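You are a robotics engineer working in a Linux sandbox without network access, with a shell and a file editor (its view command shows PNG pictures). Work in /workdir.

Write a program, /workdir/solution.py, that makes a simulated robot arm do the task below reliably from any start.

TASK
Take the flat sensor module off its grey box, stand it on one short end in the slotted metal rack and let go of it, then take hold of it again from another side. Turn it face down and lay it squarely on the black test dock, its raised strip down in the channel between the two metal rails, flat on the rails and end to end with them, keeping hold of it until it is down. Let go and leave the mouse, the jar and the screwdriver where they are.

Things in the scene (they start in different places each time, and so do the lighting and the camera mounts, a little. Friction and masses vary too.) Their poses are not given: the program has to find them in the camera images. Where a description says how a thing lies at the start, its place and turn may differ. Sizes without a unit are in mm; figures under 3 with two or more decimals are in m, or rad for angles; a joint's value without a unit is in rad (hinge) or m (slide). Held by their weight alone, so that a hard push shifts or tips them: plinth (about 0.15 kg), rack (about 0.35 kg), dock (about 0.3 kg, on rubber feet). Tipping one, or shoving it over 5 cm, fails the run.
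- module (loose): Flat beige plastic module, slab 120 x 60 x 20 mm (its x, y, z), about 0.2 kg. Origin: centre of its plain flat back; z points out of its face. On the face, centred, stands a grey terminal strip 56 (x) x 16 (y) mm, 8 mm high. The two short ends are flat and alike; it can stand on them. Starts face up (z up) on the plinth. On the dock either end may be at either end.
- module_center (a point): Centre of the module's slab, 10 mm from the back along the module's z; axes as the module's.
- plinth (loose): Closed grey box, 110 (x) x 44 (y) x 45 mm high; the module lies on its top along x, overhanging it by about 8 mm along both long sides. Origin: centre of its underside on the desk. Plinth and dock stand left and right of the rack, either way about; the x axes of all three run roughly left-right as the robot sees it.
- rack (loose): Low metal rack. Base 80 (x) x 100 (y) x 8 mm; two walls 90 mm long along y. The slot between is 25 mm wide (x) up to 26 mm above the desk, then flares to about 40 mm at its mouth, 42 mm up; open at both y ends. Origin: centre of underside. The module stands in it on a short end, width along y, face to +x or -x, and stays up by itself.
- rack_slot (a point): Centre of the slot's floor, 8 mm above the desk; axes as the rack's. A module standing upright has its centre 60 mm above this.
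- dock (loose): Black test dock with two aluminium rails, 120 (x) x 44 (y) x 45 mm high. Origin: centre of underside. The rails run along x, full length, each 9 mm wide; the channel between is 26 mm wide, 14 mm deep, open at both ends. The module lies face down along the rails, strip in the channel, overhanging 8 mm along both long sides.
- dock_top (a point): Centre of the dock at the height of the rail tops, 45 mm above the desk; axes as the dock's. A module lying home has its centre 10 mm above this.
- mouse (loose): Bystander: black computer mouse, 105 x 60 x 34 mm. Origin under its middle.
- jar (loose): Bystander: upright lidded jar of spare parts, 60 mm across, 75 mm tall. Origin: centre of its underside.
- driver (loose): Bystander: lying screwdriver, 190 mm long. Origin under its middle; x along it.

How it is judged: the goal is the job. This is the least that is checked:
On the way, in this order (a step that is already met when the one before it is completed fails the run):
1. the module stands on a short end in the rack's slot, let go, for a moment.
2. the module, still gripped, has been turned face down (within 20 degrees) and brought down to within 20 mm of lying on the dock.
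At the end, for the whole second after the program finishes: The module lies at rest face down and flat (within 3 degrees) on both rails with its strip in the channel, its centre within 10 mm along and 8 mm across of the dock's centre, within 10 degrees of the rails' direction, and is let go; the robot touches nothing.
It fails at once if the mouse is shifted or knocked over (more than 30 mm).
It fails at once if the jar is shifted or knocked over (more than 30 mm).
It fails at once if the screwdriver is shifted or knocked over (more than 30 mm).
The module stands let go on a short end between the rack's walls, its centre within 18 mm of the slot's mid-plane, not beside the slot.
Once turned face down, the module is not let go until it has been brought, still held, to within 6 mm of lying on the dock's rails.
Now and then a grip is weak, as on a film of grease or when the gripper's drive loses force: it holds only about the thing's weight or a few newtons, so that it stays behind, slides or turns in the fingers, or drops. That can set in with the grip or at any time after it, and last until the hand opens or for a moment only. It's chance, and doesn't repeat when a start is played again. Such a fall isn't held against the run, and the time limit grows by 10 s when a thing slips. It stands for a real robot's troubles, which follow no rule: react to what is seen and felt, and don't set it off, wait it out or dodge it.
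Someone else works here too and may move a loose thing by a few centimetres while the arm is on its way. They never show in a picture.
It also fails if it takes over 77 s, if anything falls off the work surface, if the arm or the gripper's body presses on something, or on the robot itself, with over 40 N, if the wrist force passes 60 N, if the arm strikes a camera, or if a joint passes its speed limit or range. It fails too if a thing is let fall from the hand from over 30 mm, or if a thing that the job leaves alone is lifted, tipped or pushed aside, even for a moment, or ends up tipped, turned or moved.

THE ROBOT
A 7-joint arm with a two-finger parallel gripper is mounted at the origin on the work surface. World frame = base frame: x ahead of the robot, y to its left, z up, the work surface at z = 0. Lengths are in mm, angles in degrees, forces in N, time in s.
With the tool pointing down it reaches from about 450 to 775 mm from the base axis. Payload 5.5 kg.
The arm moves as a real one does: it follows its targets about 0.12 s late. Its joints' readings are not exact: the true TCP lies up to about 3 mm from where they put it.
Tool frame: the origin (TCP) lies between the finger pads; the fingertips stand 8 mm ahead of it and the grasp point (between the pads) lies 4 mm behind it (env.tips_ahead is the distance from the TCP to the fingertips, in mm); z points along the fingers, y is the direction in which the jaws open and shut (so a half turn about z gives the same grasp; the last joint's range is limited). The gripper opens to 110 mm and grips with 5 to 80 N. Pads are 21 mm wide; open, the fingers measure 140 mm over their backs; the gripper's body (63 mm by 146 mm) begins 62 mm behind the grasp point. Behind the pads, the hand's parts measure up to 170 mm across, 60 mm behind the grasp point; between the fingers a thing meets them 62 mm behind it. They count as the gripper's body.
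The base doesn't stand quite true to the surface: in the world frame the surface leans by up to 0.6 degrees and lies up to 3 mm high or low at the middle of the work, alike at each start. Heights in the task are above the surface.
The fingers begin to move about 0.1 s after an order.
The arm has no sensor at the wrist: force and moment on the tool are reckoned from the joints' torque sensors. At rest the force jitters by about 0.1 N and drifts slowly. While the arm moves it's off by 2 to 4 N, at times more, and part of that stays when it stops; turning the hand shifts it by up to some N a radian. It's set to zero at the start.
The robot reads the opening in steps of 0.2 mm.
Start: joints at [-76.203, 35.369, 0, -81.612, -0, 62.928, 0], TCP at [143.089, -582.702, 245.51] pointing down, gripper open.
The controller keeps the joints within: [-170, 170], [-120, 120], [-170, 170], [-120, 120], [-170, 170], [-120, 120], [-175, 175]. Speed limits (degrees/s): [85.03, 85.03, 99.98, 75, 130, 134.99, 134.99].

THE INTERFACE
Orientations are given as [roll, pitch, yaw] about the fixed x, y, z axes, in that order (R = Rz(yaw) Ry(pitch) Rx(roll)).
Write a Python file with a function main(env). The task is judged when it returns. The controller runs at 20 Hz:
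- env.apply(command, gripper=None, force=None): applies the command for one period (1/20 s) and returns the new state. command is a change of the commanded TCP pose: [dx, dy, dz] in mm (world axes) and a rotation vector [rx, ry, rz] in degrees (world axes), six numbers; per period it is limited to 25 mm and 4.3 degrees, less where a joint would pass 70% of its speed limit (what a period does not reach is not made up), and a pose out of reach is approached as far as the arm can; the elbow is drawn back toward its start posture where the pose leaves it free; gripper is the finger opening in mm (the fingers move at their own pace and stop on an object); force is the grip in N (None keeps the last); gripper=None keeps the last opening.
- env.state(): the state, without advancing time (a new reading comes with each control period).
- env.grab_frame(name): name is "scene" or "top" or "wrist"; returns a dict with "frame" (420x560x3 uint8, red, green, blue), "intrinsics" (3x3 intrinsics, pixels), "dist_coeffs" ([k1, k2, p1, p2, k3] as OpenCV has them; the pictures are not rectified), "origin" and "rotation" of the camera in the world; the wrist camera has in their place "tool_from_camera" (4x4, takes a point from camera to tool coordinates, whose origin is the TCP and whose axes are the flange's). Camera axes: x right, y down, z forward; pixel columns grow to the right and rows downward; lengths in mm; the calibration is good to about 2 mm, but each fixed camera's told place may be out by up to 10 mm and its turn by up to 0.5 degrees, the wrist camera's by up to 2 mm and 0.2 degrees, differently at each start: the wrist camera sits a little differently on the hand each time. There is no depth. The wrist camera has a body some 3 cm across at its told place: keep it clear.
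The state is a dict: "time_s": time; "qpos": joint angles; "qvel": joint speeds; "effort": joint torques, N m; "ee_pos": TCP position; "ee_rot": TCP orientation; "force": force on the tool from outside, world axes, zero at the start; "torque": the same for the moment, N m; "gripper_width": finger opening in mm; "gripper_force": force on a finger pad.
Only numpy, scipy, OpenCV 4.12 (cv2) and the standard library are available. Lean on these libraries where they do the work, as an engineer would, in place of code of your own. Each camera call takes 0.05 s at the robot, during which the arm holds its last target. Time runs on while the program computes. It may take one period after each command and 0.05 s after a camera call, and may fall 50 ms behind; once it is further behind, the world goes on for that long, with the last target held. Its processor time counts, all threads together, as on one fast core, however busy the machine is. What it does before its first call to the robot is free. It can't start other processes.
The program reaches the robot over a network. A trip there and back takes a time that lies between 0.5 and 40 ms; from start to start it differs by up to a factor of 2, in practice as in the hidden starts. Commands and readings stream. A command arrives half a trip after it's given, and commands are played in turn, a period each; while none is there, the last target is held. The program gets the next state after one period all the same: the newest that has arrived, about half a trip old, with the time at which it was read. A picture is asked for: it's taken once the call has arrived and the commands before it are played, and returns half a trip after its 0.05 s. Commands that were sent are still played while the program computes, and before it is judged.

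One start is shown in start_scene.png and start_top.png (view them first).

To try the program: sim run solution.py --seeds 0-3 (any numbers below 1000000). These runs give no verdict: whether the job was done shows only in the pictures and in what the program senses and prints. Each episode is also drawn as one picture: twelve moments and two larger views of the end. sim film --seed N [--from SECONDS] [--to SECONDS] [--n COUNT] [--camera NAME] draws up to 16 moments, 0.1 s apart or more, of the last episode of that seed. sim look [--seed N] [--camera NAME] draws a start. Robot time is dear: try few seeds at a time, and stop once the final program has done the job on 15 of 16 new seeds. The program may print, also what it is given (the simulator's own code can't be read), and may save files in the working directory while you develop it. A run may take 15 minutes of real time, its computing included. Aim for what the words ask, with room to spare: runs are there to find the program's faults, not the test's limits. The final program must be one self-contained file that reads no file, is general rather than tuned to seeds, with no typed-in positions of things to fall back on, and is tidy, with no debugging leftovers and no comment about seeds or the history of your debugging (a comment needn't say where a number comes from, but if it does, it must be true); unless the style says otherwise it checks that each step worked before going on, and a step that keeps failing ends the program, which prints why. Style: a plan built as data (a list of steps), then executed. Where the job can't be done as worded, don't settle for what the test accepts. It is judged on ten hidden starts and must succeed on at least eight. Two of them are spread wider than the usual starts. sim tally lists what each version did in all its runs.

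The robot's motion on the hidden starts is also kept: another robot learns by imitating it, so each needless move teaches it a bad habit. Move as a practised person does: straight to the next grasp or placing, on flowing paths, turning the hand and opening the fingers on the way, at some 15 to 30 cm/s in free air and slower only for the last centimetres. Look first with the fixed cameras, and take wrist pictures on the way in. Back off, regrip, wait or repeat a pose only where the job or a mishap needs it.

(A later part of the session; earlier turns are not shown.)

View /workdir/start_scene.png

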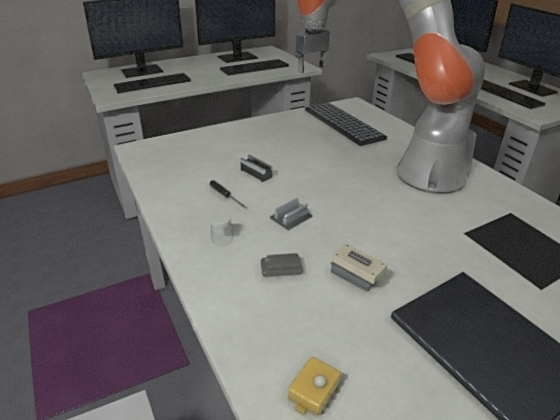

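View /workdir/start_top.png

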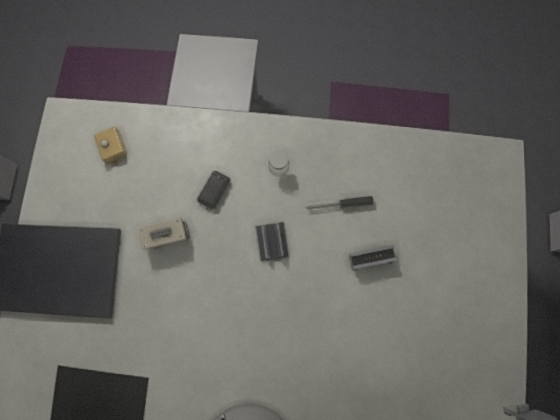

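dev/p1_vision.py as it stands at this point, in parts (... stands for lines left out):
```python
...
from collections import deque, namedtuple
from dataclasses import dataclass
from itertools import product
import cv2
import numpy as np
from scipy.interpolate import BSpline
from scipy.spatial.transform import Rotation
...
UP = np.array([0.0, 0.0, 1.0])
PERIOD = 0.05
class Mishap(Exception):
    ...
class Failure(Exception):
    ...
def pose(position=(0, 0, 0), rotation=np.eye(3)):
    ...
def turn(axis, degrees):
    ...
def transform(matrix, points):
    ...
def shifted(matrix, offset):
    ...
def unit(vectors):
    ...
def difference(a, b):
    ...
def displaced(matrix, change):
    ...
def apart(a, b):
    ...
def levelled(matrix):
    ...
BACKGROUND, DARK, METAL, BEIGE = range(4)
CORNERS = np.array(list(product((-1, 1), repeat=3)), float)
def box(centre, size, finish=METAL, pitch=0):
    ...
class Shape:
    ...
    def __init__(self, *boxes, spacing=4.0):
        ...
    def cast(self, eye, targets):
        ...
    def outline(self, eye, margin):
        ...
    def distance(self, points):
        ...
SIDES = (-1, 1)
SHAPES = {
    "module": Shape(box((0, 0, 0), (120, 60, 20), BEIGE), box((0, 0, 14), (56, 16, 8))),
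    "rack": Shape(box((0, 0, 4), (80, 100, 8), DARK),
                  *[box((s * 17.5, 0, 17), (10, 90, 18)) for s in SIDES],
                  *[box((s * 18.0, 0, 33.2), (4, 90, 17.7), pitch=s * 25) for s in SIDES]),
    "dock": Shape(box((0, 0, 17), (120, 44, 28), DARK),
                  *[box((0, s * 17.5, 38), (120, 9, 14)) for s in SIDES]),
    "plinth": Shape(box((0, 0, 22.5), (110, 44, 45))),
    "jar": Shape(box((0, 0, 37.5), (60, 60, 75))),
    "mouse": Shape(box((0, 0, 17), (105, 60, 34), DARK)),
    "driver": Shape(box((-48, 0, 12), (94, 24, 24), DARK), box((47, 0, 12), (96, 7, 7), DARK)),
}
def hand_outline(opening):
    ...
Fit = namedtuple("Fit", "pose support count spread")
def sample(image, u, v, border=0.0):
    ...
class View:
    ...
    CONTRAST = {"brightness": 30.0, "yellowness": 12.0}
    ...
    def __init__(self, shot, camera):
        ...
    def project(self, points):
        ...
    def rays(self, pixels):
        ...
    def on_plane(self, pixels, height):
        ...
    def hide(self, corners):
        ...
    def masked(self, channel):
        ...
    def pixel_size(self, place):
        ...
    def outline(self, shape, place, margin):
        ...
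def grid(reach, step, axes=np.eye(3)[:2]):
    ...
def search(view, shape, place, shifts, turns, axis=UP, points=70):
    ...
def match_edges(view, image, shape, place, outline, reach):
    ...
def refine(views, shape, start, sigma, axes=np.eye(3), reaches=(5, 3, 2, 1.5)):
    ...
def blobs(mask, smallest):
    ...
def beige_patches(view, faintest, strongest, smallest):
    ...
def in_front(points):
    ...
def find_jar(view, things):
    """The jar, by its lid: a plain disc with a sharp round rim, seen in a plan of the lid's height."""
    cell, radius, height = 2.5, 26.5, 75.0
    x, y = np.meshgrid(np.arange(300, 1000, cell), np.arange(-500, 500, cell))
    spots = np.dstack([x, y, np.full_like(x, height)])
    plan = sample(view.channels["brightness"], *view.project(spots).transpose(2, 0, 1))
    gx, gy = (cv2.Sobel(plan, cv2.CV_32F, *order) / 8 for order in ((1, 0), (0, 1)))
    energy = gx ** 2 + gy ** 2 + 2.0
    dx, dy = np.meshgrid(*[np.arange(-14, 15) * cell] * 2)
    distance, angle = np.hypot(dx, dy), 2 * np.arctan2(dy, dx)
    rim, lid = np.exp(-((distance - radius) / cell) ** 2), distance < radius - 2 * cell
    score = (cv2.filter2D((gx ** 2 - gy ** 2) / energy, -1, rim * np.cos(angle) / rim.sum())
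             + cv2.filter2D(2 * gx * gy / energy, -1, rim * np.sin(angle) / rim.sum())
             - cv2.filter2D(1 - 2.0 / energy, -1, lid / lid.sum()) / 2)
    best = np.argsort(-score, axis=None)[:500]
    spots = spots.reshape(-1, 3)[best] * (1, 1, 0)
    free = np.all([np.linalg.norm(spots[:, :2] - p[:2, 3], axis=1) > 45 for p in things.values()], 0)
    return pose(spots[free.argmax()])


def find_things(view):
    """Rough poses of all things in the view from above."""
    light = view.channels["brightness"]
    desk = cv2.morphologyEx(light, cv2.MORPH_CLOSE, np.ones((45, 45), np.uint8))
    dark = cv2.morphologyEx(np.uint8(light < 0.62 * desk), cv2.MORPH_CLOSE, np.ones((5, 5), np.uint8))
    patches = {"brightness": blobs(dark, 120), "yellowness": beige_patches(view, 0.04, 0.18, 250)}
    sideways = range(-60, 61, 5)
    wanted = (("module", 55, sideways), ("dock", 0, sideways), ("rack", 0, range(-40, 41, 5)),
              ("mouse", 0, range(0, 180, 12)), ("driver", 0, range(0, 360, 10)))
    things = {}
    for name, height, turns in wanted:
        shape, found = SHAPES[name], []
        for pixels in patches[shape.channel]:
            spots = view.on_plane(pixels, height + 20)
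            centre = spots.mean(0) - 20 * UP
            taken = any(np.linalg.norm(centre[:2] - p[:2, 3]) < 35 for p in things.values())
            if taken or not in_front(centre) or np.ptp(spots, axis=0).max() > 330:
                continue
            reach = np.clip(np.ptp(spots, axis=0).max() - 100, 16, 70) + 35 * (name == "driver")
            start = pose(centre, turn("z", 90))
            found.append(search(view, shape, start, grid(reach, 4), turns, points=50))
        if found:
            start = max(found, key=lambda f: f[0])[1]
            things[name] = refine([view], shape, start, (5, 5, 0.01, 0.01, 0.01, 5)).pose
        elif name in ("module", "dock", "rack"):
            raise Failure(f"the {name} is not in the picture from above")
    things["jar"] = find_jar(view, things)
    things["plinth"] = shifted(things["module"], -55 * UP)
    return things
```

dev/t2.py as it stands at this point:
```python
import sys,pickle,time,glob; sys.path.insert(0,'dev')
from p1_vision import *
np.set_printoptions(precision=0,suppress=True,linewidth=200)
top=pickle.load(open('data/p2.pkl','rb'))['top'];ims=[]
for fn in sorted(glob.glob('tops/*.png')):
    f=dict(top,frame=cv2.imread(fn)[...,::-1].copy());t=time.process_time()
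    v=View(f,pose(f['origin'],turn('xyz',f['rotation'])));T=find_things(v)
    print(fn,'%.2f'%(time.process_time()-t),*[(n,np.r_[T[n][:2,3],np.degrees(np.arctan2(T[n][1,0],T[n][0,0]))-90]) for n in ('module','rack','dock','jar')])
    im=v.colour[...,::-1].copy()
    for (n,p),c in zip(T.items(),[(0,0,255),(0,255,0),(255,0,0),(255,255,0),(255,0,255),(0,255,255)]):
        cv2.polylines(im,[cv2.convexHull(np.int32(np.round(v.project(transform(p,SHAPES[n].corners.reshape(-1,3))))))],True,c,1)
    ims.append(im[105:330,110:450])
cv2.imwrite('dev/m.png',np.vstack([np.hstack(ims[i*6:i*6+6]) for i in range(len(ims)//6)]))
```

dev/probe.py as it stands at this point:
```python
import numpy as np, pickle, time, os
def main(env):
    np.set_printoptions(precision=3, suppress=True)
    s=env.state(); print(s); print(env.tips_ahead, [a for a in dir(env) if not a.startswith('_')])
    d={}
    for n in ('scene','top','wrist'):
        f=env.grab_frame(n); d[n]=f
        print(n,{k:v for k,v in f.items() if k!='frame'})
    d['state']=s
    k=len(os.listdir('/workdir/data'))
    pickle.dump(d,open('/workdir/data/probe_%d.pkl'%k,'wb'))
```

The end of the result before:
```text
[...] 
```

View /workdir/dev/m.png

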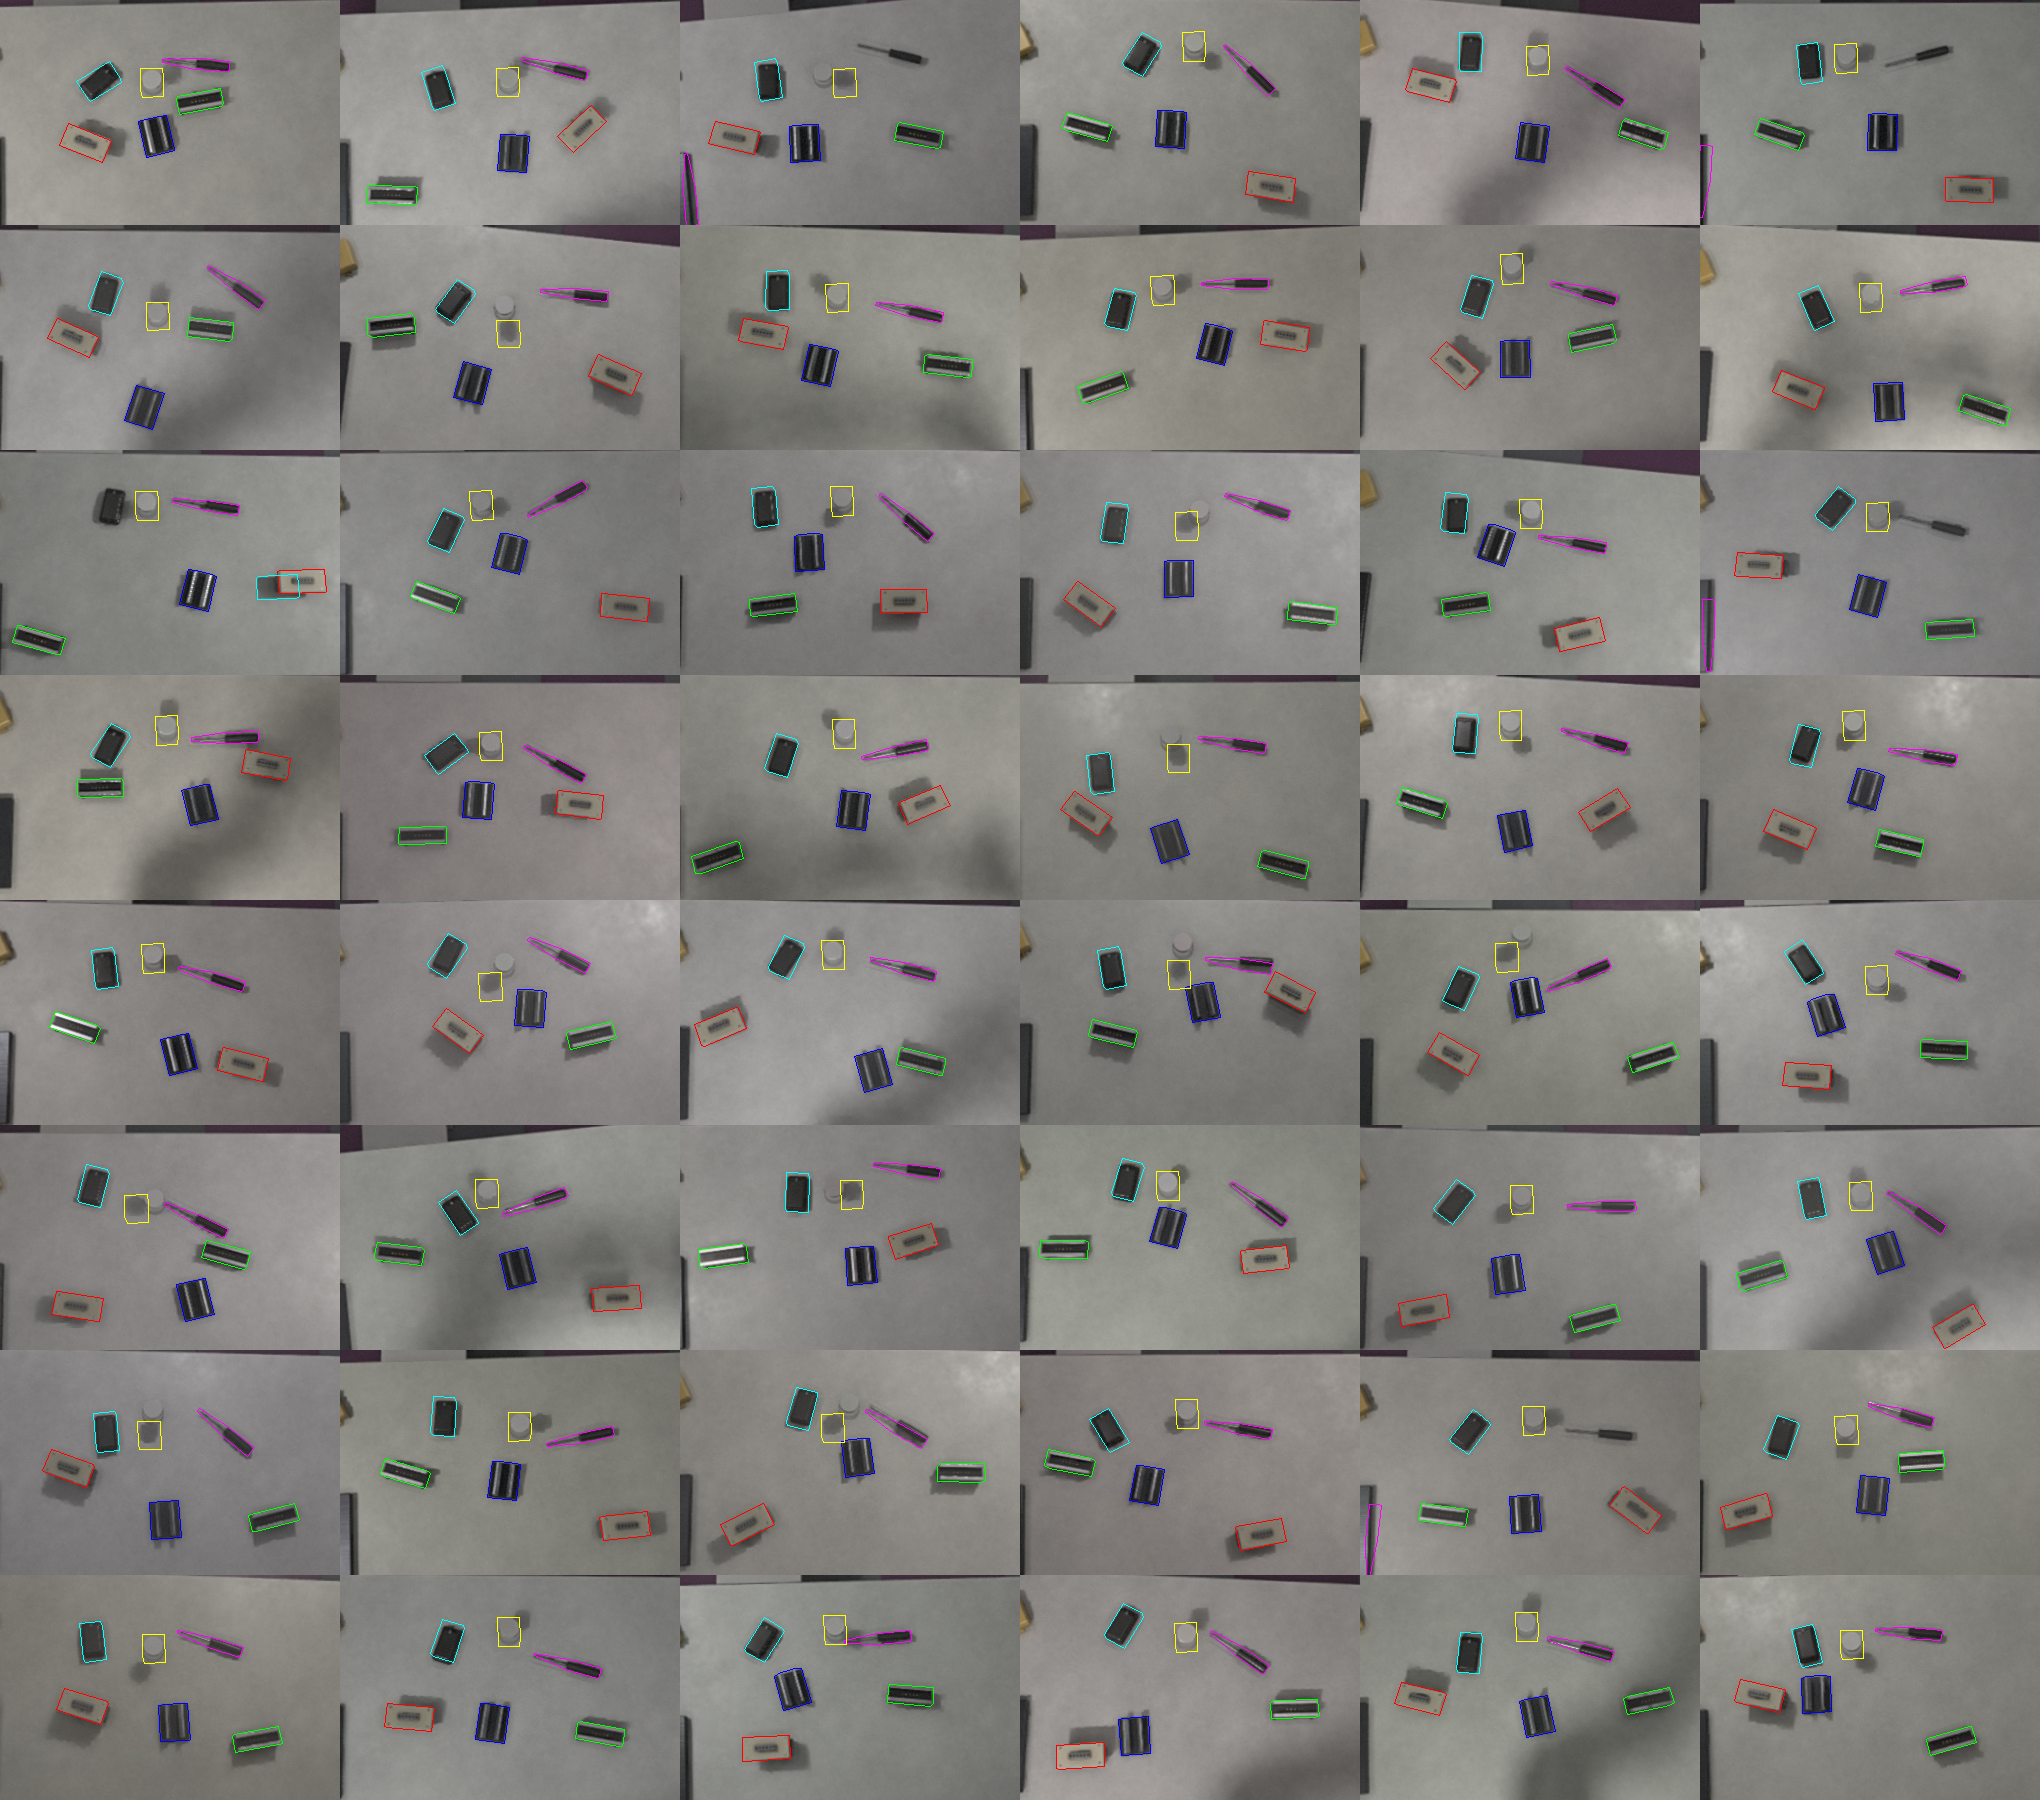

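```bash
cd /workdir; python3 - <<'E'
s=open('dev/p1_vision.py').read()
s=s.replace('''             - cv2.filter2D(1 - 2.0 / energy, -1, lid / lid.sum()) / 2)
''','''             - cv2.filter2D(1 - 2.0 / energy, -1, lid / lid.sum()) / 2)
    shade = 1 - cv2.blur(plan, (11, 11)) / (cv2.blur(plan, (61, 61)) + 1)
    score -= 3 * np.maximum(shade - 0.05, 0)
''')
a=s.index('def find_things')
s=s[:a]+'''def find_things(view):
    """Rough poses of all things in the view from above."""
    light = view.channels["brightness"]
    desk = cv2.morphologyEx(light, cv2.MORPH_CLOSE, np.ones((45, 45), np.uint8))
    dark = cv2.morphologyEx(np.uint8(light < 0.62 * desk), cv2.MORPH_CLOSE, np.ones((5, 5), np.uint8))
    patches = {"brightness": blobs(dark, 120), "yellowness": beige_patches(view, 0.04, 0.18, 250)}
    sideways = range(-60, 61, 5)
    wanted = (("module", 55, sideways), ("dock", 0, sideways), ("rack", 0, range(-40, 41, 5)),
              ("mouse", 0, range(0, 180, 12)), ("driver", 0, range(0, 360, 10)))
    things = {}
    for name, height, turns in wanted:
        shape, found = SHAPES[name], []
        for pixels in patches[shape.channel]:
            spots = view.on_plane(pixels, height + 20)
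            centre, extent = spots.mean(0) - 20 * UP, np.ptp(spots, axis=0).max()
            if not in_front(centre) or extent > 330:
                continue
            shifts = grid(np.clip(extent - 100, 16, 70) + 35 * (name == "driver"), 4)
            score, place = search(view, shape, pose(centre, turn("z", 90)), shifts, turns, points=50)
            if all(apart(place, other)[0] > 60 for other in things.values()):
                around = view.project(transform(place, CORNERS * (shape.halves[0] + 25) * (1, 1, 0)))
                level = sample(light, around[:, :1], around[:, 1:])
                found.append((score + 0.3 * level.min() / (level.max() + 1), place))
        if found:
            start = max(found, key=lambda f: f[0])[1]
            things[name] = refine([view], shape, start, (5, 5, 0.01, 0.01, 0.01, 5)).pose
        elif name in ("module", "dock", "rack"):
            raise Failure(f"the {name} is not in the picture from above")
        if name == "module":
            things["plinth"] = shifted(things[name], -height * UP)
    things["jar"] = find_jar(view, things)
    return things
'''
open('dev/p1_vision.py','w').write(s)
t=open('dev/t2.py').read().replace("(0,255,255)]","(0,255,255),(0,128,255)]");open('dev/t2.py','w').write(t)
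E
OMP_NUM_THREADS=1 python3 dev/t2.py >/dev/null
cat > dev/p2_motion.py <<'E'


def silhouette_guesses(view, patch, count=40):
    """Poses of the module whose silhouettes come closest to a patch in the view."""
    hull = cv2.convexHull(np.float32(patch))[:, 0]
    sight = unit(unit(view.rays(hull)).mean(0))
    across = np.linalg.svd(sight[None])[2][1:]
    angles = np.linspace(0, 2 * np.pi, 32, endpoint=False)
    directions = np.c_[np.cos(angles), np.sin(angles)] @ across
    rays = view.rays(hull)
    extent = (rays / (rays @ sight)[:, None] @ directions.T).max(0)
    angles = list(product(range(-180, 180, 15), range(0, 91, 15), range(0, 360, 8)))
    rotations = turn("xyz", angles)
    reach = np.abs(directions @ rotations) @ SHAPES["module"].halves[0]
    even = (extent + np.roll(extent, 16)) / 2
    depth = reach @ even / (even @ even)
    centre = (extent - even) @ directions / 16
    positions = view.camera[:3, 3] + depth[:, None] * (sight + centre)
    lowest = positions[:, 2] - np.abs(rotations[:, 2]) @ SHAPES["module"].halves[0]
    misfit = (reach - np.outer(depth, even)).std(1) + 0.05 * np.maximum(np.abs(lowest - 20) - 40, 0)
    guesses = []
    for i in np.argsort(misfit)[:30 * count]:
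        axes = np.array([np.abs(np.diag(g[:3, :3].T @ rotations[i])).min() for g in guesses])
        if len(guesses) < count and not (axes > 0.97).any():
            guesses.append(pose(positions[i], rotations[i]))
    return guesses


def overlap(view, place, patch):
    """Intersection over union of a patch and of the module's beige parts at a pose."""
    mask = np.zeros_like(view.hidden, bool)
    mask[tuple(np.int32(patch.T[::-1]))] = True
    (u0, v0), (u1, v1) = np.int32(patch.min(0)) - 15, np.int32(patch.max(0)) + 15
    v, u = np.mgrid[max(v0, 0):min(v1, mask.shape[0]):3, max(u0, 0):min(u1, mask.shape[1]):3]
    u, v = u[view.hidden[v, u] == 0], v[view.hidden[v, u] == 0]
    local, eye = np.linalg.inv(place), view.camera[:3, 3]
    targets = transform(local, eye + view.rays(np.c_[u, v]))
    beige = SHAPES["module"].cast(transform(local, eye), targets)[1] == BEIGE
    return (beige & mask[v, u]).sum() / max((beige | mask[v, u]).sum(), 1)


def fit_fallen_module(views, patch):
    """The module's pose, however it lies, from its patch in the first view and edges in all."""
    shape, loose = SHAPES["module"], (20, 20, 20, 15, 15, 15)
    rough = [refine(views[:1], shape, guess, loose, reaches=(10, 6, 4, 3)).pose
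             for guess in silhouette_guesses(views[0], patch)]
    rough.sort(key=lambda place: -overlap(views[0], place, patch))
    fits = [refine(views, shape, place @ pose(rotation=turn("x", flip)), loose,
                   reaches=(10, 6, 4, 3, 2, 1.5)) for place in rough[:8] for flip in (0, 180)]
    return max(fits, key=lambda fit: fit.support + 2 * overlap(views[0], fit.pose, patch))


# ---------------------------------------------------------------- the arm

SHOULDER, UPPER_ARM, FOREARM, WRIST_TO_TCP = 360.0, 420.0, 400.0, 275.5
JOINT_SPEEDS = np.array([85, 85, 100, 75, 130, 135, 135])
DOWN = turn("x", 180)
METRIC = np.array([1, 1, 1, 4, 4, 4])  # along a path a degree counts as 4 mm
CRUISE, ACCELERATION, CREEP = 290.0, 800.0, 12.0


def tool_poses(coords):
    """Tool poses from coordinates: position, lean about x and y, and twist about the fingers."""
    coords = np.atleast_2d(coords)
    lean = Rotation.from_rotvec(coords[:, 3:] * (1, 1, 0), degrees=True)
    twist = Rotation.from_rotvec(coords[:, 3:] * (0, 0, 1), degrees=True)
    poses = np.tile(np.eye(4), (len(coords), 1, 1))
    poses[:, :3, :3], poses[:, :3, 3] = (lean * twist).as_matrix() @ DOWN, coords[:, :3]
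    return poses


def coordinates(tool, twist_near=None):
    """Inverse of tool_poses. By default the twist is the one within the last joint's range."""
    x, y, z = tool[:3, 2]
    lean = unit(np.array([y, -x, 0])) * np.degrees(np.arctan2(np.hypot(x, y), -z))
    upright = Rotation.from_rotvec(-lean, degrees=True).apply(tool[:3, 0])
    if twist_near is None:
        wrist = tool[:3, 3] - WRIST_TO_TCP * tool[:3, 2]
        twist_near = np.degrees(np.arctan2(wrist[1], wrist[0])) + 180
    twist = (np.degrees(np.arctan2(upright[1], upright[0])) - twist_near + 180) % 360 - 180
    return np.r_[tool[:3, 3], lean[:2], twist_near + twist]


def strain(tools):
    """How near tool poses bring the arm, elbow up, to its limits: 0 is at ease, 1 is too near."""
    wrist = tools[:, :3, 3] - WRIST_TO_TCP * tools[:, :3, 2] - SHOULDER * UP
    span = np.linalg.norm(wrist, axis=1)
    bend = np.arccos(np.clip((span ** 2 + FOREARM ** 2 - UPPER_ARM ** 2) / (2 * span * FOREARM), -1, 1))
    angles = np.c_[np.arccos(wrist[:, 2] / span) + bend, np.arctan2(wrist[:, 1], wrist[:, 0])]
    hand = Rotation.from_euler("yz", angles).as_matrix().transpose(0, 2, 1) @ tools[:, :3, :3]
    sixth = np.degrees(np.arccos(np.clip(hand[:, 2, 2], -1, 1)))
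    seventh = np.degrees(np.abs(np.arctan2(hand[:, 2, 1], -hand[:, 2, 0])))
    return np.max([(465 - span) / 40, (span - 775) / 35, (sixth - 100) / 15, (25 - sixth) / 20,
                   (seventh - 140) / 25, 0 * span], axis=0)


def jacobian(joints):
    """Tool velocity (m/s, rad/s) for unit joint speeds."""
    rotation, position, axes, origins = np.eye(3), np.zeros(3), [], []
    links = zip((2, 1, 2, 1, 2, 1, 2), (1, 1, 1, -1, 1, 1, 1),
                (SHOULDER, 0, UPPER_ARM, 0, FOREARM, 0, WRIST_TO_TCP))
    for angle, (axis, sign, length) in zip(np.radians(joints), links):
        axes.append(sign * rotation[:, axis])
        origins.append(position)
        rotation = rotation @ cv2.Rodrigues(np.eye(3)[axis] * sign * angle)[0]
        position = position + length * rotation[:, 2]
    return np.vstack([np.cross(axes, position - np.array(origins)).T / 1000, np.transpose(axes)])


class Arm:
    """The robot, with a record of where it has been told to be."""

    def __init__(self, env):
        self.env, self.state = env, env.state()
        self.target = coordinates(self.tool)
        self.trail = deque([self.target] * 2, maxlen=8)
        self.forces = deque([np.array(self.state["force"])] * 10, maxlen=10)
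        self.opening, self.grip_force = 110.0, None

    @property
    def tool(self):
        return pose(self.state["ee_pos"], turn("xyz", self.state["ee_rot"]))

    @property
    def width(self):
        return self.state["gripper_width"]

    @property
    def push(self):
        """The recent change of the force on the tool; the reading's offset drifts with the motion."""
        return self.forces[-1] - np.median(list(self.forces)[:7], axis=0)

    def effort(self, target):
        """Share of the permitted speed that a step to the target would take."""
        change = difference(*tool_poses([target, self.target]))
        twist = np.r_[change[:3] / 1000, np.radians(change[3:])] / PERIOD
        speeds = np.degrees(np.linalg.pinv(jacobian(self.state["qpos"])) @ twist)
        return max(np.abs(speeds / JOINT_SPEEDS).max() / 0.55,
                   np.linalg.norm(change[:3]) / 22, np.linalg.norm(change[3:]) / 4.1)

    def send(self, target):
        change = difference(*tool_poses([target, self.target]))
        self.state = self.env.apply(change, gripper=self.opening, force=self.grip_force)
        self.target = target
        self.trail.append(target)
        self.forces.append(np.array(self.state["force"]))

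    def wait(self, periods):
        for _ in range(periods):
            self.send(self.target)

    def resync(self, tolerance):
        """If the arm is off the trail of its targets, a command was cut short: book the shortfall."""
        trail = np.array(self.trail) * METRIC
        here = coordinates(self.tool, self.target[5]) * METRIC
        legs = np.diff(trail, axis=0)
        along = np.clip(((here - trail[:-1]) * legs).sum(1) / ((legs ** 2).sum(1) + 1e-9), 0, 1)
        gap = min(here - trail[:-1] - along[:, None] * legs, key=np.linalg.norm)
        if np.linalg.norm(gap) <= tolerance:
            return np.zeros(6)
        gap = gap / METRIC
        self.target = self.target + gap
        self.trail = deque((point + gap for point in self.trail), maxlen=8)
        return gap

    def stop(self, back=1.0):
        """Take the target back to just short of where the arm is, which relieves a contact."""
        here = coordinates(self.tool, self.target[5])
        lead = self.target - here
        goal = here - back * lead / max(np.linalg.norm(lead * METRIC), back, 1e-9)
        while (effort := self.effort(goal)) > 1:
            self.send(self.target + (goal - self.target) / effort)
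        self.send(goal)

    def fixed_view(self, name):
        shot = self.env.grab_frame(name)
        return View(shot, pose(shot["origin"], turn("xyz", shot["rotation"])))

    def wrist_view(self):
        """A wrist picture with the hand masked out, and the tool's pose as it was taken."""
        self.state = self.env.state()
        tool, shot = self.tool, self.env.grab_frame("wrist")
        view = View(shot, tool @ shot["tool_from_camera"])
        for corners in hand_outline(self.width):
            view.hide(transform(tool, corners))
        return view, tool


class Route:
    """A smooth path: straight out of the start, over to the goal, and straight into it."""

    SAMPLES = np.linspace(0, 1, 241)

    def __init__(self, start, leave, goal, enter, bow, creep=0.0):
        self.start, self.leave, self.bow, self.creep = start, np.r_[leave, 0, 0, 0], bow, creep
        self.aim(goal, enter)

    def aim(self, goal, enter):
        self.goal, self.enter = goal, np.r_[enter, 0, 0, 0]
        out, over = self.start + 1.4 * self.leave, goal + 1.4 * self.enter
        controls = [self.start, self.start + 0.6 * self.leave, out,
                    (out + over) / 2 + np.r_[self.bow, 0, 0, 0], over, goal + 0.6 * self.enter, goal]
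        knots = np.r_[0, 0, np.linspace(0, 1, 6), 1, 1]
        self.points = BSpline(knots, np.array(controls), 2)(self.SAMPLES)
        legs = np.diff(self.points * METRIC, axis=0)
        lengths = np.maximum(np.linalg.norm(legs, axis=1), 1e-6)
        self.left = np.r_[np.cumsum(lengths[::-1])[::-1], 0]
        bend = np.linalg.norm(np.diff(unit(legs), axis=0), axis=1) / lengths[1:]
        limit = np.r_[CRUISE, np.sqrt(1.3 * ACCELERATION / (bend + 1e-6)).clip(50, CRUISE), 0]
        if np.any(enter):
            limit = np.minimum(limit, (CREEP if self.creep else 35)
                               + 2.2 * np.maximum(self.left - self.creep, 0))
        braking = np.minimum.accumulate((limit ** 2 - 2 * ACCELERATION * self.left)[::-1])[::-1]
        self.speeds = np.sqrt(np.maximum(braking + 2 * ACCELERATION * self.left, 0))

    def at(self, left):
        return np.array([np.interp(-left, -self.left, column) for column in self.points.T])

    def speed(self, left):
        return np.interp(-left, -self.left, self.speeds)

    def retarget(self, left, goal, enter):
        """Aim at a new goal; returns what is now left to go and the jump of the current point."""
        before, progress = self.at(left), np.interp(-left, -self.left, self.SAMPLES)
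        self.aim(goal, enter)
        left = np.interp(progress, self.SAMPLES, self.left)
        return left, before - self.at(left)


# ---------------------------------------------------------------- planning

GRASP_POINT = -4.0  # along the tool's z
Grasp = namedtuple("Grasp", "tool width cost")  # the tool's pose in the module's frame


def surface(centre, size, spacing):
    """Points on the faces of a box."""
    axes = [np.linspace(-1, 1, int(np.ceil(length / spacing)) + 1) for length in size]
    points = np.array(list(product(*axes)))
    return points[np.abs(points).max(1) == 1] * size / 2 + centre


def opening_for(width):
    return width + 32


def finger_points(opening):
    return np.vstack([surface((0, s * (opening / 2 + 7.5), -29), (21, 15, 74), 21) for s in SIDES])


PALM_POINTS = surface((0, 0, -96), (63, 166, 60), 32)
MODULE_POINTS = np.vstack([surface((0, 0, 0), (120, 60, 20), 20), surface((0, 0, 14), (56, 16, 8), 30)])


def make_grasps():
    """Grips across the module's width, and across its thickness for when it lies on its edge."""
    grasps = []
    spots = [(1, 60, x, 0, abs(x) / 40) for x in (0, -15, 15, -35, 35)]
    spots += [(2, 20, x, y, 2.0) for x in (-45, 45) for y in (-8, 8)]
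    for (axis, width, x, y, cost), sign, angle in product(spots, SIDES, range(0, 360, 10)):
        jaws = sign * np.eye(3)[axis]
        fingers = Rotation.from_rotvec(angle * jaws, degrees=True).apply((1, 0, 0))
        tool = pose((x, y, 0) - GRASP_POINT * fingers, np.c_[np.cross(jaws, fingers), jaws, fingers])
        behind = -transform(np.linalg.inv(tool), MODULE_POINTS)[:, 2].min() + GRASP_POINT
        if behind < 56:
            grasps.append(Grasp(tool, width, cost))
    return grasps


GRASPS = make_grasps()

# The module's poses at home in each fixture. In the rack it is set a little towards its back,
# since its strip reaches down into the slot's mouth.
SEATS = {
    "rack": [pose((-0.5 * face, 0, 68), turn("yz", (90, 90 - 90 * face)) @ turn("z", end))
             for face in SIDES for end in (0, 180)],
    "dock": [pose((0, 0, 55), turn("xz", (180, end))) for end in (0, 180)],
    "plinth": [pose((0, 0, 55), turn("z", end)) for end in (0, 180)],
}
LIFT = {"rack": 44.0, "dock": 30.0, "plinth": 25.0}


@dataclass
class Step:
    action: str
    grasp: Grasp = None
    fixture: str = None
    seat: np.ndarray = None


class Planner:
    """Chooses grips, seats and paths that the arm can manage and that keep clear of things."""

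    def __init__(self, things, tool_from_camera):
        self.things = things
        camera = transform(tool_from_camera, surface((0, 0, -5), (34, 34, 40), 20))
        self.body = np.vstack([PALM_POINTS, camera])

    def clearance(self, tools, points, desk=True, skip=("module",)):
        """Least distance of points on the tool from the desk and the things, for each tool pose."""
        world = points @ tools[:, :3, :3].transpose(0, 2, 1) + tools[:, None, :3, 3]
        nearest = world[..., 2].min(1) if desk else np.full(len(tools), np.inf)
        for name, place in self.things.items():
            near = np.linalg.norm(tools[:, :3, 3] - place[:3, 3], axis=1) < 300
            if name not in skip and near.any():
                gap = SHAPES[name].distance(transform(np.linalg.inv(place), world[near])).min(1)
                nearest[near] = np.minimum(nearest[near], gap - 8 * (name in ("jar", "mouse", "driver")))
        return nearest

    def awkwardness(self, grasps, module):
        """For each grip, the cost of having the hand there with the module at a pose."""
        tools = module @ np.array([grasp.tool for grasp in grasps])
        lean = np.degrees(np.arccos(np.clip(-tools[:, 2, 2], -1, 1)))
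        effort = strain(tools)
        cost = np.where((lean < 66) & (effort < 1), (lean / 50) ** 2 + 2 * effort ** 2, np.inf)
        for width in {grasp.width for grasp in grasps}:
            these = np.isfinite(cost) & [grasp.width == width for grasp in grasps]
            fingers = self.clearance(tools[these], finger_points(opening_for(width)), desk=False)
            body = self.clearance(tools[these], self.body)
            lowest = (tools[these, 2, :3] @ self.body.T).min(1) + tools[these, 2, 3]
            cost[these] += (np.maximum(8 - fingers, 0) ** 2 / 12 + np.maximum(20 - body, 0) ** 2 / 60
                            + np.maximum(80 - lowest, 0) / 100
                            + np.where((fingers < 0) | (body < 4), np.inf, 0))
        return cost, tools

    def seat_costs(self, grasps, fixture):
        """Costs of setting the module down, by seat and grip. The camera should see under it."""
        costs = []
        for seat in SEATS[fixture]:
            cost, tools = self.awkwardness(grasps, self.things[fixture] @ seat)
            costs.append(cost + 3 * np.clip(0.55 - tools[:, 2, 0], 0, 1))
        return np.array(costs)

    def grasps_at(self, module):
        """All grips on the module where it lies, drawn back as far as the desk demands."""
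        floor = min(transform(module, MODULE_POINTS)[:, 2].min(), 3.0)
        grasps = []
        for grasp in GRASPS:
            tool = module @ grasp.tool
            tips = CORNERS * (10.5, opening_for(grasp.width) / 2 + 15, 8)
            lack = max(floor + 3.5 - (tips @ tool[2, :3]).min() - tool[2, 3], 0)
            if tool[2, 2] < -0.4 and lack < 11:
                raised = np.linalg.inv(module) @ shifted(tool, lack * UP)
                grasps.append(Grasp(raised, grasp.width, grasp.cost + lack / 10))
        return grasps

    def transfers(self, module, fixture):
        """For each seat of a fixture, the best grip that takes the module there: (cost, grip, seat)."""
        grasps = self.grasps_at(module)
        costs = (self.awkwardness(grasps, module)[0] + [grasp.cost for grasp in grasps]
                 + self.seat_costs(grasps, fixture))
        return [(row.min(), grasps[row.argmin()], seat) for row, seat in zip(costs, SEATS[fixture])]

    def onward(self, fixture, seat):
        """The cost and the steps of the rest of the job once the module is in a seat."""
        if fixture == "dock":
            return 0.0, [Step("withdraw"), Step("inspect")]
        return self.fetch(self.things[fixture] @ seat, ["dock" if fixture == "rack" else "rack"])

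    def deliver(self, options):
        """The best of the options (cost, first steps, fixture, seat), with the rest of the job."""
        best = (np.inf, [])
        for cost, steps, fixture, seat in sorted(options, key=lambda option: option[0]):
            if cost < best[0]:
                later, rest = self.onward(fixture, seat)
                if cost + later < best[0]:
                    carry = [Step("carry", fixture=fixture, seat=seat), Step("release", fixture=fixture)]
                    best = (cost + later, steps + carry + rest)
        return best

    def fetch(self, module, fixtures):
        """Cost and steps for a module that lies free and goes next to one of the fixtures."""
        return self.deliver([(cost, [Step("reach", grasp), Step("grip", grasp)], fixture, seat)
                             for fixture in fixtures
                             for cost, grasp, seat in self.transfers(module, fixture)])

    def bring(self, grasp, fixtures):
        """Cost and steps for a module that is in the hand."""
        return self.deliver([(cost, [], fixture, seat) for fixture in fixtures
                             for cost, seat in zip(self.seat_costs([grasp], fixture)[:, 0], SEATS[fixture])])

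    def route(self, start, leave, goal, enter, opening, held=None, creep=0.0):
        """The most direct route that is clear of things and within the arm's reach."""
        hand = np.vstack([self.body, finger_points(opening)])
        points = hand if held is None else np.vstack([hand, transform(held, MODULE_POINTS)])
        outward = unit((start + goal)[:3] * (1, 1, 0))
        bows = sorted(product((0, 25, 50, 85, 130), (0, 70, 140, 220, 300, -70)),
                      key=lambda bow: np.hypot(*bow))
        best = (np.inf, None)
        for rise, bulge in bows:
            route = Route(start, leave, goal, enter, rise * UP + bulge * outward, creep)
            tools, left = tool_poses(route.points[48:193:4]), route.left[48:193:4]
            effort = strain(tools)
            fault = 20 * max(effort.max() - max(0.5, effort[0] + 0.1, effort[-1] + 0.1), 0)
            if fault < best[0]:
                gap = self.clearance(tools, points)
                if held is None:
                    module = transform(np.linalg.inv(self.things["module"]) @ tools[:, None], hand[:, None])
                    gap = np.minimum(gap, SHAPES["module"].distance(module).min(1) + 8)
                needed = np.minimum(np.minimum(gap[0] + 0.05 * (left[0] - left),
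                                               gap[-1] + 0.05 * (left - left[-1])) - 1, 20)
                best = min(best, (fault + max((needed - gap).max(), 0), route), key=lambda b: b[0])
            if best[0] == 0:
                break
        return best[1]
E
python3 - <<'E'
s=open('/workdir/dev/p2_motion.py').read()
s=s.replace('''                    module = transform(np.linalg.inv(self.things["module"]) @ tools[:, None], hand[:, None])
                    gap = np.minimum(gap, SHAPES["module"].distance(module).min(1) + 8)
''','''                    gap = np.minimum(gap, self.clearance(tools, hand, ["module"]) + 8)
''')
s=s.replace('''    def clearance(self, tools, points, desk=True, skip=("module",)):
        """Least distance of points on the tool from the desk and the things, for each tool pose."""''','''    def clearance(self, tools, points, names=None, desk=True):
        """For each tool pose, how far its points stay from the desk and from things (by default
        all but the module). Bystanders are given a wider berth."""''')
s=s.replace('''        for name, place in self.things.items():
            near = np.linalg.norm(tools[:, :3, 3] - place[:3, 3], axis=1) < 300
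            if name not in skip and near.any():''','''        for name in names or self.things.keys() - {"module"}:
            place = self.things[name]
            near = np.linalg.norm(tools[:, :3, 3] - place[:3, 3], axis=1) < 300
            if near.any():''')
open('/workdir/dev/p2_motion.py','w').write(s)
E
cat > dev/p3_job.py <<'E'


# ---------------------------------------------------------------- doing the job

GRIP_FORCE = 45.0
BUMP, TOUCH = 14.0, 4.0  # N: an unexpected collision; the module meeting its seat
OVERTRAVEL = 5.0
ATTEMPTS = 6
LEVEL = (10, 10, 4, 0.3, 0.3, 5)  # how far a thing that rests flat may stray from the guess
FREE = (10, 10, 6, 5, 5, 5)


def trusted(fit):
    return fit.support > 0.42 and fit.count >= 45 and fit.spread < 3


class Job:
    """What is known of the scene, and the actions that the plan's steps name."""

    def __init__(self, env):
        self.arm = Arm(env)
        self.things = find_things(self.arm.fixed_view("top"))
        self.tool_from_camera = np.asarray(env.grab_frame("wrist")["tool_from_camera"])
        self.planner = Planner(self.things, self.tool_from_camera)
        self.held = None  # the module's pose in the tool frame while it is gripped
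        self.held_width = 0.0
        self.resting = "plinth"  # the fixture that the module was last known to rest in
        self.stood = False
        self.leave = np.zeros(3)  # the straight way out of where the hand is

    # -- seeing

    def locate(self, view, name):
        """Bring a thing's pose up to date from a wrist view; it may have been moved."""
        shape, old = SHAPES[name], self.things[name]
        flat = name != "module" or self.resting in ("plinth", "dock")
        start = search(view, shape, old, grid(60, 3.5), range(-20, 21, 5))[1]
        if name != "module":
            start = levelled(start)
        fit = refine([view], shape, start, LEVEL if flat else FREE)
        if not trusted(fit):
            return False
        self.things[name] = fit.pose
        if name == "module" and self.resting == "plinth":
            self.things["plinth"] = levelled(shifted(fit.pose, -55 * UP))
        return True

    def block(self, view):
        view.blockers = [(SHAPES[name], self.things[name]) for name in ("rack", "dock")]

    def see_module(self):
        view = self.arm.wrist_view()[0]
        if self.resting == "rack":
            before = self.things["rack"]
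            if self.locate(view, "rack") and apart(self.things["rack"], before)[0] > 8:
                self.things["module"] = self.things["rack"] @ np.linalg.inv(before) @ self.things["module"]
        self.block(view)
        return self.locate(view, "module")

    def see_in_hand(self):
        """Measure how the module sits in the fingers; returns the view with the module masked out."""
        view, tool = self.arm.wrist_view()
        self.block(view)
        shape, axes, expected = SHAPES["module"], tool[:3, :3], tool @ self.held
        fit = refine([view], shape, expected, (1.5, 1.5, 1.5, 0.5, 1, 0.5), axes)
        if not trusted(fit) or (apart(fit.pose, expected) > 2.5).any():
            shifts = grid(36, 4, axes.T[::2])
            turned = [displaced(expected, np.r_[0, 0, 0, axes[:, 1] * a]) for a in range(-90, 91, 6)]
            found = sorted((search(view, shape, place, shifts, [0]) for place in turned), key=lambda f: -f[0])
            fits = [refine([view], shape, place, (8, 1.5, 8, 0.5, 8, 0.5), axes) for _, place in found[:4]]
            fit = max([fit] + fits, key=lambda f: f.support * np.sqrt(f.count))
        if trusted(fit):
            self.held = np.linalg.inv(tool) @ fit.pose
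        view.blockers = []
        view.hide(transform(tool @ self.held, shape.corners.reshape(-1, 3)))
        return view

    # -- moving

    def follow(self, route, marks=(), look=None, keep_out=0.0):
        """Run along a route, calling look() at each mark (a distance from the end) for a new goal.

        Corrections are blended in before the hand comes within keep_out of the end. A route that
        ends by creeping stops on contact; the result is the distance that was then left, or None.
        """
        arm, marks = self.arm, sorted(marks)
        left, speed = route.left[0], 0.0
        pending, offset = np.zeros(6), np.zeros(6)
        deadline = arm.state["time_s"] + 7 + left / 150
        while left > 0 or np.linalg.norm(offset * METRIC) > 0.3:
            if marks and left <= marks[-1]:
                marks = [mark for mark in marks if mark < left - 8]
                left, jump = route.retarget(left, *look(left))
                pending, offset = pending + jump, offset + jump
                if left < keep_out - 5 and np.linalg.norm(offset[:3]) > 9:
                    arm.stop()
                    raise Mishap("the goal has moved at the last moment")
            speed = min(speed + ACCELERATION * PERIOD, route.speed(max(left - speed * PERIOD / 2, 0.05)))
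            error = np.linalg.norm(offset * METRIC)
            if error > 3 and left > keep_out - 5:
                speed = min(speed, max(left - keep_out, 2) / (0.25 + 0.18 * np.log(error / 3)))
            blend = np.array([0.35 * pending, 0.35 * (offset - 0.65 * pending)])
            share = 1 / max(arm.effort(route.at(left - speed * PERIOD) + offset - blend[1]), 1)
            speed *= share
            left = max(left - speed * PERIOD, 0)
            pending, offset = pending - share * blend[0], offset - share * blend[1]
            arm.send(route.at(left) + offset)
            shortfall = arm.resync(3 + 0.04 * speed)
            pending, offset = pending + shortfall, offset + shortfall
            if self.held is not None and arm.width < self.held_width - 6:
                arm.stop()
                raise Mishap("the module has slipped out of the fingers")
            if left < route.creep + 10 and route.creep and arm.push[2] > TOUCH:
                arm.stop(0.0)
                return np.linalg.norm(arm.target[:3] - route.goal[:3])
            if np.linalg.norm(arm.push) > BUMP:
                arm.stop(3.0)
                raise Mishap("the hand has bumped into something")
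            if arm.state["time_s"] > deadline:
                raise Mishap("the arm cannot follow its path")
        return None

    def travel(self, goal, enter=np.zeros(3), creep=0.0):
        """The route from here to a tool pose."""
        return self.planner.route(self.arm.target, self.leave, coordinates(goal), enter,
                                  max(self.arm.opening, self.held_width), self.held, creep)

    def back_out(self, distance):
        """Move straight on along the way out."""
        way = unit(self.leave) * distance
        goal = self.arm.target + np.r_[way, 0, 0, 0]
        self.follow(Route(self.arm.target, way / 3, goal, np.zeros(3), way * 0))

    # -- the steps

    def reach(self, step):
        """Bring the open hand around the module, correcting from pictures on the way in."""
        self.arm.opening = opening_for(step.grasp.width)
        regrip = apart(self.arm.tool, self.things["module"])[0] < 40
        run_in, marks = (22, (70, 26)) if regrip else (60, (190, 110, 70, 38))
        sightings = []

        def goal():
            tool = self.things["module"] @ step.grasp.tool
            return tool, -run_in * tool[:3, 2]

        def look(left):
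            sightings.append(self.see_module())
            if left <= marks[-1] + 8 and not any(sightings[-2:]):
                self.arm.stop()
                raise Mishap("the module is not where it was expected")
            tool, enter = goal()
            return coordinates(tool, route.goal[5]), enter

        route = self.travel(*goal())
        self.leave = goal()[1] / 2
        self.follow(route, marks, look, keep_out=12 if regrip else 40)
        if self.resting == "rack":
            self.stood = self.stood or self.stands_in_rack()

    def stands_in_rack(self):
        local = np.linalg.inv(self.things["rack"]) @ self.things["module"]
        return abs(local[2, 0]) > 0.95 and (np.abs(local[:3, 3] - (0, 0, 68)) < (17, 35, 8)).all()

    def grip(self, step):
        arm = self.arm
        arm.opening, arm.grip_force = step.grasp.width - 18, GRIP_FORCE
        widths = []
        while len(widths) < 6 or (np.ptp(widths[-3:]) > 0.5 and len(widths) < 25):
            arm.wait(1)
            widths.append(arm.width)
        if abs(arm.width - step.grasp.width) > 4:
            raise Mishap("the fingers have not closed on the module")
        self.held, self.held_width = np.linalg.inv(arm.tool) @ self.things["module"], arm.width
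        top = max(self.things["rack"][2, 3] + 48 - transform(self.things["module"], MODULE_POINTS)[:, 2].min(), 0)
        near_rack = apart(self.things["module"], self.things["rack"])[0] < 110
        self.leave = UP * max(top * near_rack, 18)

    def carry(self, step):
        """Take the module to a seat and lower it until it touches."""
        name, sightings = step.fixture, []

        def goal():
            seat = levelled(self.things[name]) @ step.seat
            tool = shifted(seat, -OVERTRAVEL * UP) @ np.linalg.inv(self.held)
            return tool, (LIFT[name] + OVERTRAVEL) * UP

        def look(left):
            before = self.held
            view = self.see_in_hand()
            if (apart(self.held, before) > (12, 9)).any():
                self.arm.stop()
                raise Mishap("the module has shifted in the fingers")
            if left < 200 and name != "plinth":
                sightings.append(self.locate(view, name))
                if left <= marks[-2] and not any(sightings):
                    self.arm.stop()
                    raise Mishap(f"the {name} is not where it was expected")
            tool, enter = goal()
            return coordinates(tool, route.goal[5]), enter

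        route = self.travel(*goal(), creep=OVERTRAVEL + 3)
        gate = LIFT[name] + OVERTRAVEL
        marks = (route.left[0] - 25, gate + 60, gate + 15, gate - 12)
        self.resting, self.leave = None, LIFT[name] * UP
        left = self.follow(route, marks, look, keep_out=gate - 10)
        if left is not None and left > OVERTRAVEL + 4.5:
            raise Mishap(f"the module has caught on the {name}")
        if left is None:
            self.see_in_hand()
            seat = levelled(self.things[name]) @ step.seat
            if (self.arm.tool @ self.held)[2, 3] > seat[2, 3] + 3:
                raise Mishap(f"the module has not come down on the {name}")

    def release(self, step):
        arm = self.arm
        self.things["module"], self.resting = arm.tool @ self.held, step.fixture
        self.let_go()
        self.leave = -14 * arm.tool[:3, 2]

    def let_go(self):
        arm = self.arm
        arm.opening = min(opening_for(self.held_width or 60), 110)
        self.held, self.held_width = None, 0.0
        for _ in range(20):
            arm.wait(1)
            if arm.width > arm.opening - 14:
                return
        raise Failure("the fingers do not open")

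    def withdraw(self, step):
        self.back_out(70)
        self.arm.wait(2)

    def inspect(self, step):
        if not self.see_module():
            raise Mishap("the module cannot be seen on the dock")
        if not self.lies_on_dock():
            raise Mishap("the module does not lie squarely on the dock")

    def lies_on_dock(self):
        local = np.linalg.inv(self.things["dock"]) @ self.things["module"]
        return (local[2, 2] < -np.cos(np.radians(4)) and abs(local[0, 0]) > np.cos(np.radians(7))
                and (np.abs(local[:3, 3] - (0, 0, 55)) < (7, 6, 5)).all())

    # -- planning and recovery

    def plan(self):
        """The steps that finish the job from how things are now."""
        for fixture in ("dock", "rack", "plinth")[0 if self.stood else 1:]:
            if self.held is None:
                steps = self.planner.fetch(self.things["module"], [fixture])[1]
            else:
                steps = self.planner.bring(Grasp(np.linalg.inv(self.held), self.held_width, 0), [fixture])[1]
            if steps:
                return steps
        raise Failure("there is no grip that takes the module on from where it is")

    def recover(self):
        raise Failure("no recovery yet")


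def main(env):
    try:
        job = Job(env)
        for attempt in range(ATTEMPTS):
            try:
                if attempt:
                    job.recover()
                for step in job.plan():
                    getattr(job, step.action)(step)
                print("The module lies face down on the dock.")
                return
            except Mishap as mishap:
                print(f"{job.arm.state['time_s']:.1f} s: {mishap}")
        raise Failure("too many mishaps")
    except Failure as failure:
        print(f"Stopped: {failure}.")
E
cat > dev/build.sh <<'E'
cd /workdir; cat dev/p1_vision.py dev/p2_motion.py dev/p3_job.py > solution.py; cat solution.py dev/hook.py > dev/traced.py
E
cat > dev/hook.py <<'E'

# ---- development tracing
import pickle as _pk, time as _tm, os as _os
np.set_printoptions(precision=1,suppress=True,linewidth=200)
_main=main; _refine=refine
_L=dict(states=[],shots=[],fits=[],steps=[])
class _Env:
    def __init__(s,e): s.e=e; s.tips_ahead=e.tips_ahead; s.hook=None
    def state(s): return s.e.state()
    def apply(s,c,gripper=None,force=None):
        if s.hook: gripper,force=s.hook(gripper,force)
        st=s.e.apply(c,gripper=gripper,force=force); _L['states'].append(dict(st,cmd=np.array(c),g=gripper)); return st
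    def grab_frame(s,n):
        st=s.e.state(); f=s.e.grab_frame(n); _L['shots'].append((n,f,st)); return f
def refine(views,shape,start,sigma,*a,**k):
    f=_refine(views,shape,start,sigma,*a,**k)
    _L['fits'].append((len(_L['shots'])-1,[n for n in SHAPES if SHAPES[n] is shape][0],start,tuple(f),views[0].camera,tuple(sigma)))
    return f
def _wrap(n):
    f=getattr(Job,n)
    def g(self,*a):
        _L['steps'].append((n,self.arm.state['time_s'],len(_L['states']),len(_L['shots']),{k:v.copy() for k,v in self.things.items()},self.held))
        _L['job']=self
        return f(self,*a)
    setattr(Job,n,g)
for _n in 'reach grip carry release withdraw inspect recover plan'.split(): _wrap(_n)
INJECT=None
def main(env):
    e=_Env(env)
    if INJECT: e.hook=INJECT(e)
    try: _main(e)
    finally:
        _L.pop('job',None)
        k=max([int(f[4:-4]) for f in _os.listdir('/workdir/data') if f.startswith('run_')]+[0])+1
        while True:
            try: fh=open('/workdir/data/run_%d.pkl'%k,'xb'); break
            except FileExistsError: k+=1
        _pk.dump(_L,fh); fh.close()
        print('log',k,' '.join('%s@%.1f'%(s[0],s[1]) for s in _L['steps']))
E
sh dev/build.sh
cat > dev/t4.py <<'E'
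import sys,pickle,time,glob; sys.path.insert(0,'.')
from solution import *
np.set_printoptions(precision=0,suppress=True,linewidth=200)
d=pickle.load(open('data/p2.pkl','rb'));top=d['top'];tc=d['fr'][0][1]['tool_from_camera']
s0=d['log'][0][2]
print(len(GRASPS))
for fn in sorted(glob.glob('tops/*.png')):
    f=dict(top,frame=cv2.imread(fn)[...,::-1].copy())
    v=View(f,pose(f['origin'],turn('xyz',f['rotation'])));T=find_things(v);t=time.process_time()
    P=Planner(T,tc);c,steps=P.fetch(T['module'],['rack']);o=[fn[5:7],'%.2fs c=%.1f'%(time.process_time()-t,c),T['module'][:2,3]]
    cur=coordinates(pose(s0['ee_pos'],turn('xyz',s0['ee_rot'])));leave=np.zeros(3);held=None;first=True
    for s in steps:
        t=time.process_time()
        if s.action=='reach':
            g=T['module']@s.grasp.tool;r=P.route(cur,leave,coordinates(g),-(60 if first else 22)*g[:3,2],92);held=np.linalg.inv(s.grasp.tool);leave=UP*(18 if first else 40);first=False
        elif s.action=='carry':
            T['module']=T[s.fixture]@s.seat;g=T['module']@np.linalg.inv(held);r=P.route(cur,leave,coordinates(g),UP*LIFT[s.fixture],60,held);leave=-14*g[:3,2]
        else: continue
        cur=r.goal;tp=tool_poses(r.points)
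        o.append('| %d x%d tw%d b%d,%d st%.1f %dms'%(np.sign(g[1,2])*np.degrees(np.arccos(-g[2,2]))+.4*np.sign(g[1,2]),np.linalg.norm(held[:3,3]+[0,0,4]),cur[5],r.bow[2],np.linalg.norm(r.bow[:2]),strain(tp).max(),1000*(time.process_time()-t)))
    print(*o)
E
OMP_NUM_THREADS=1 python3 dev/t4.py
```

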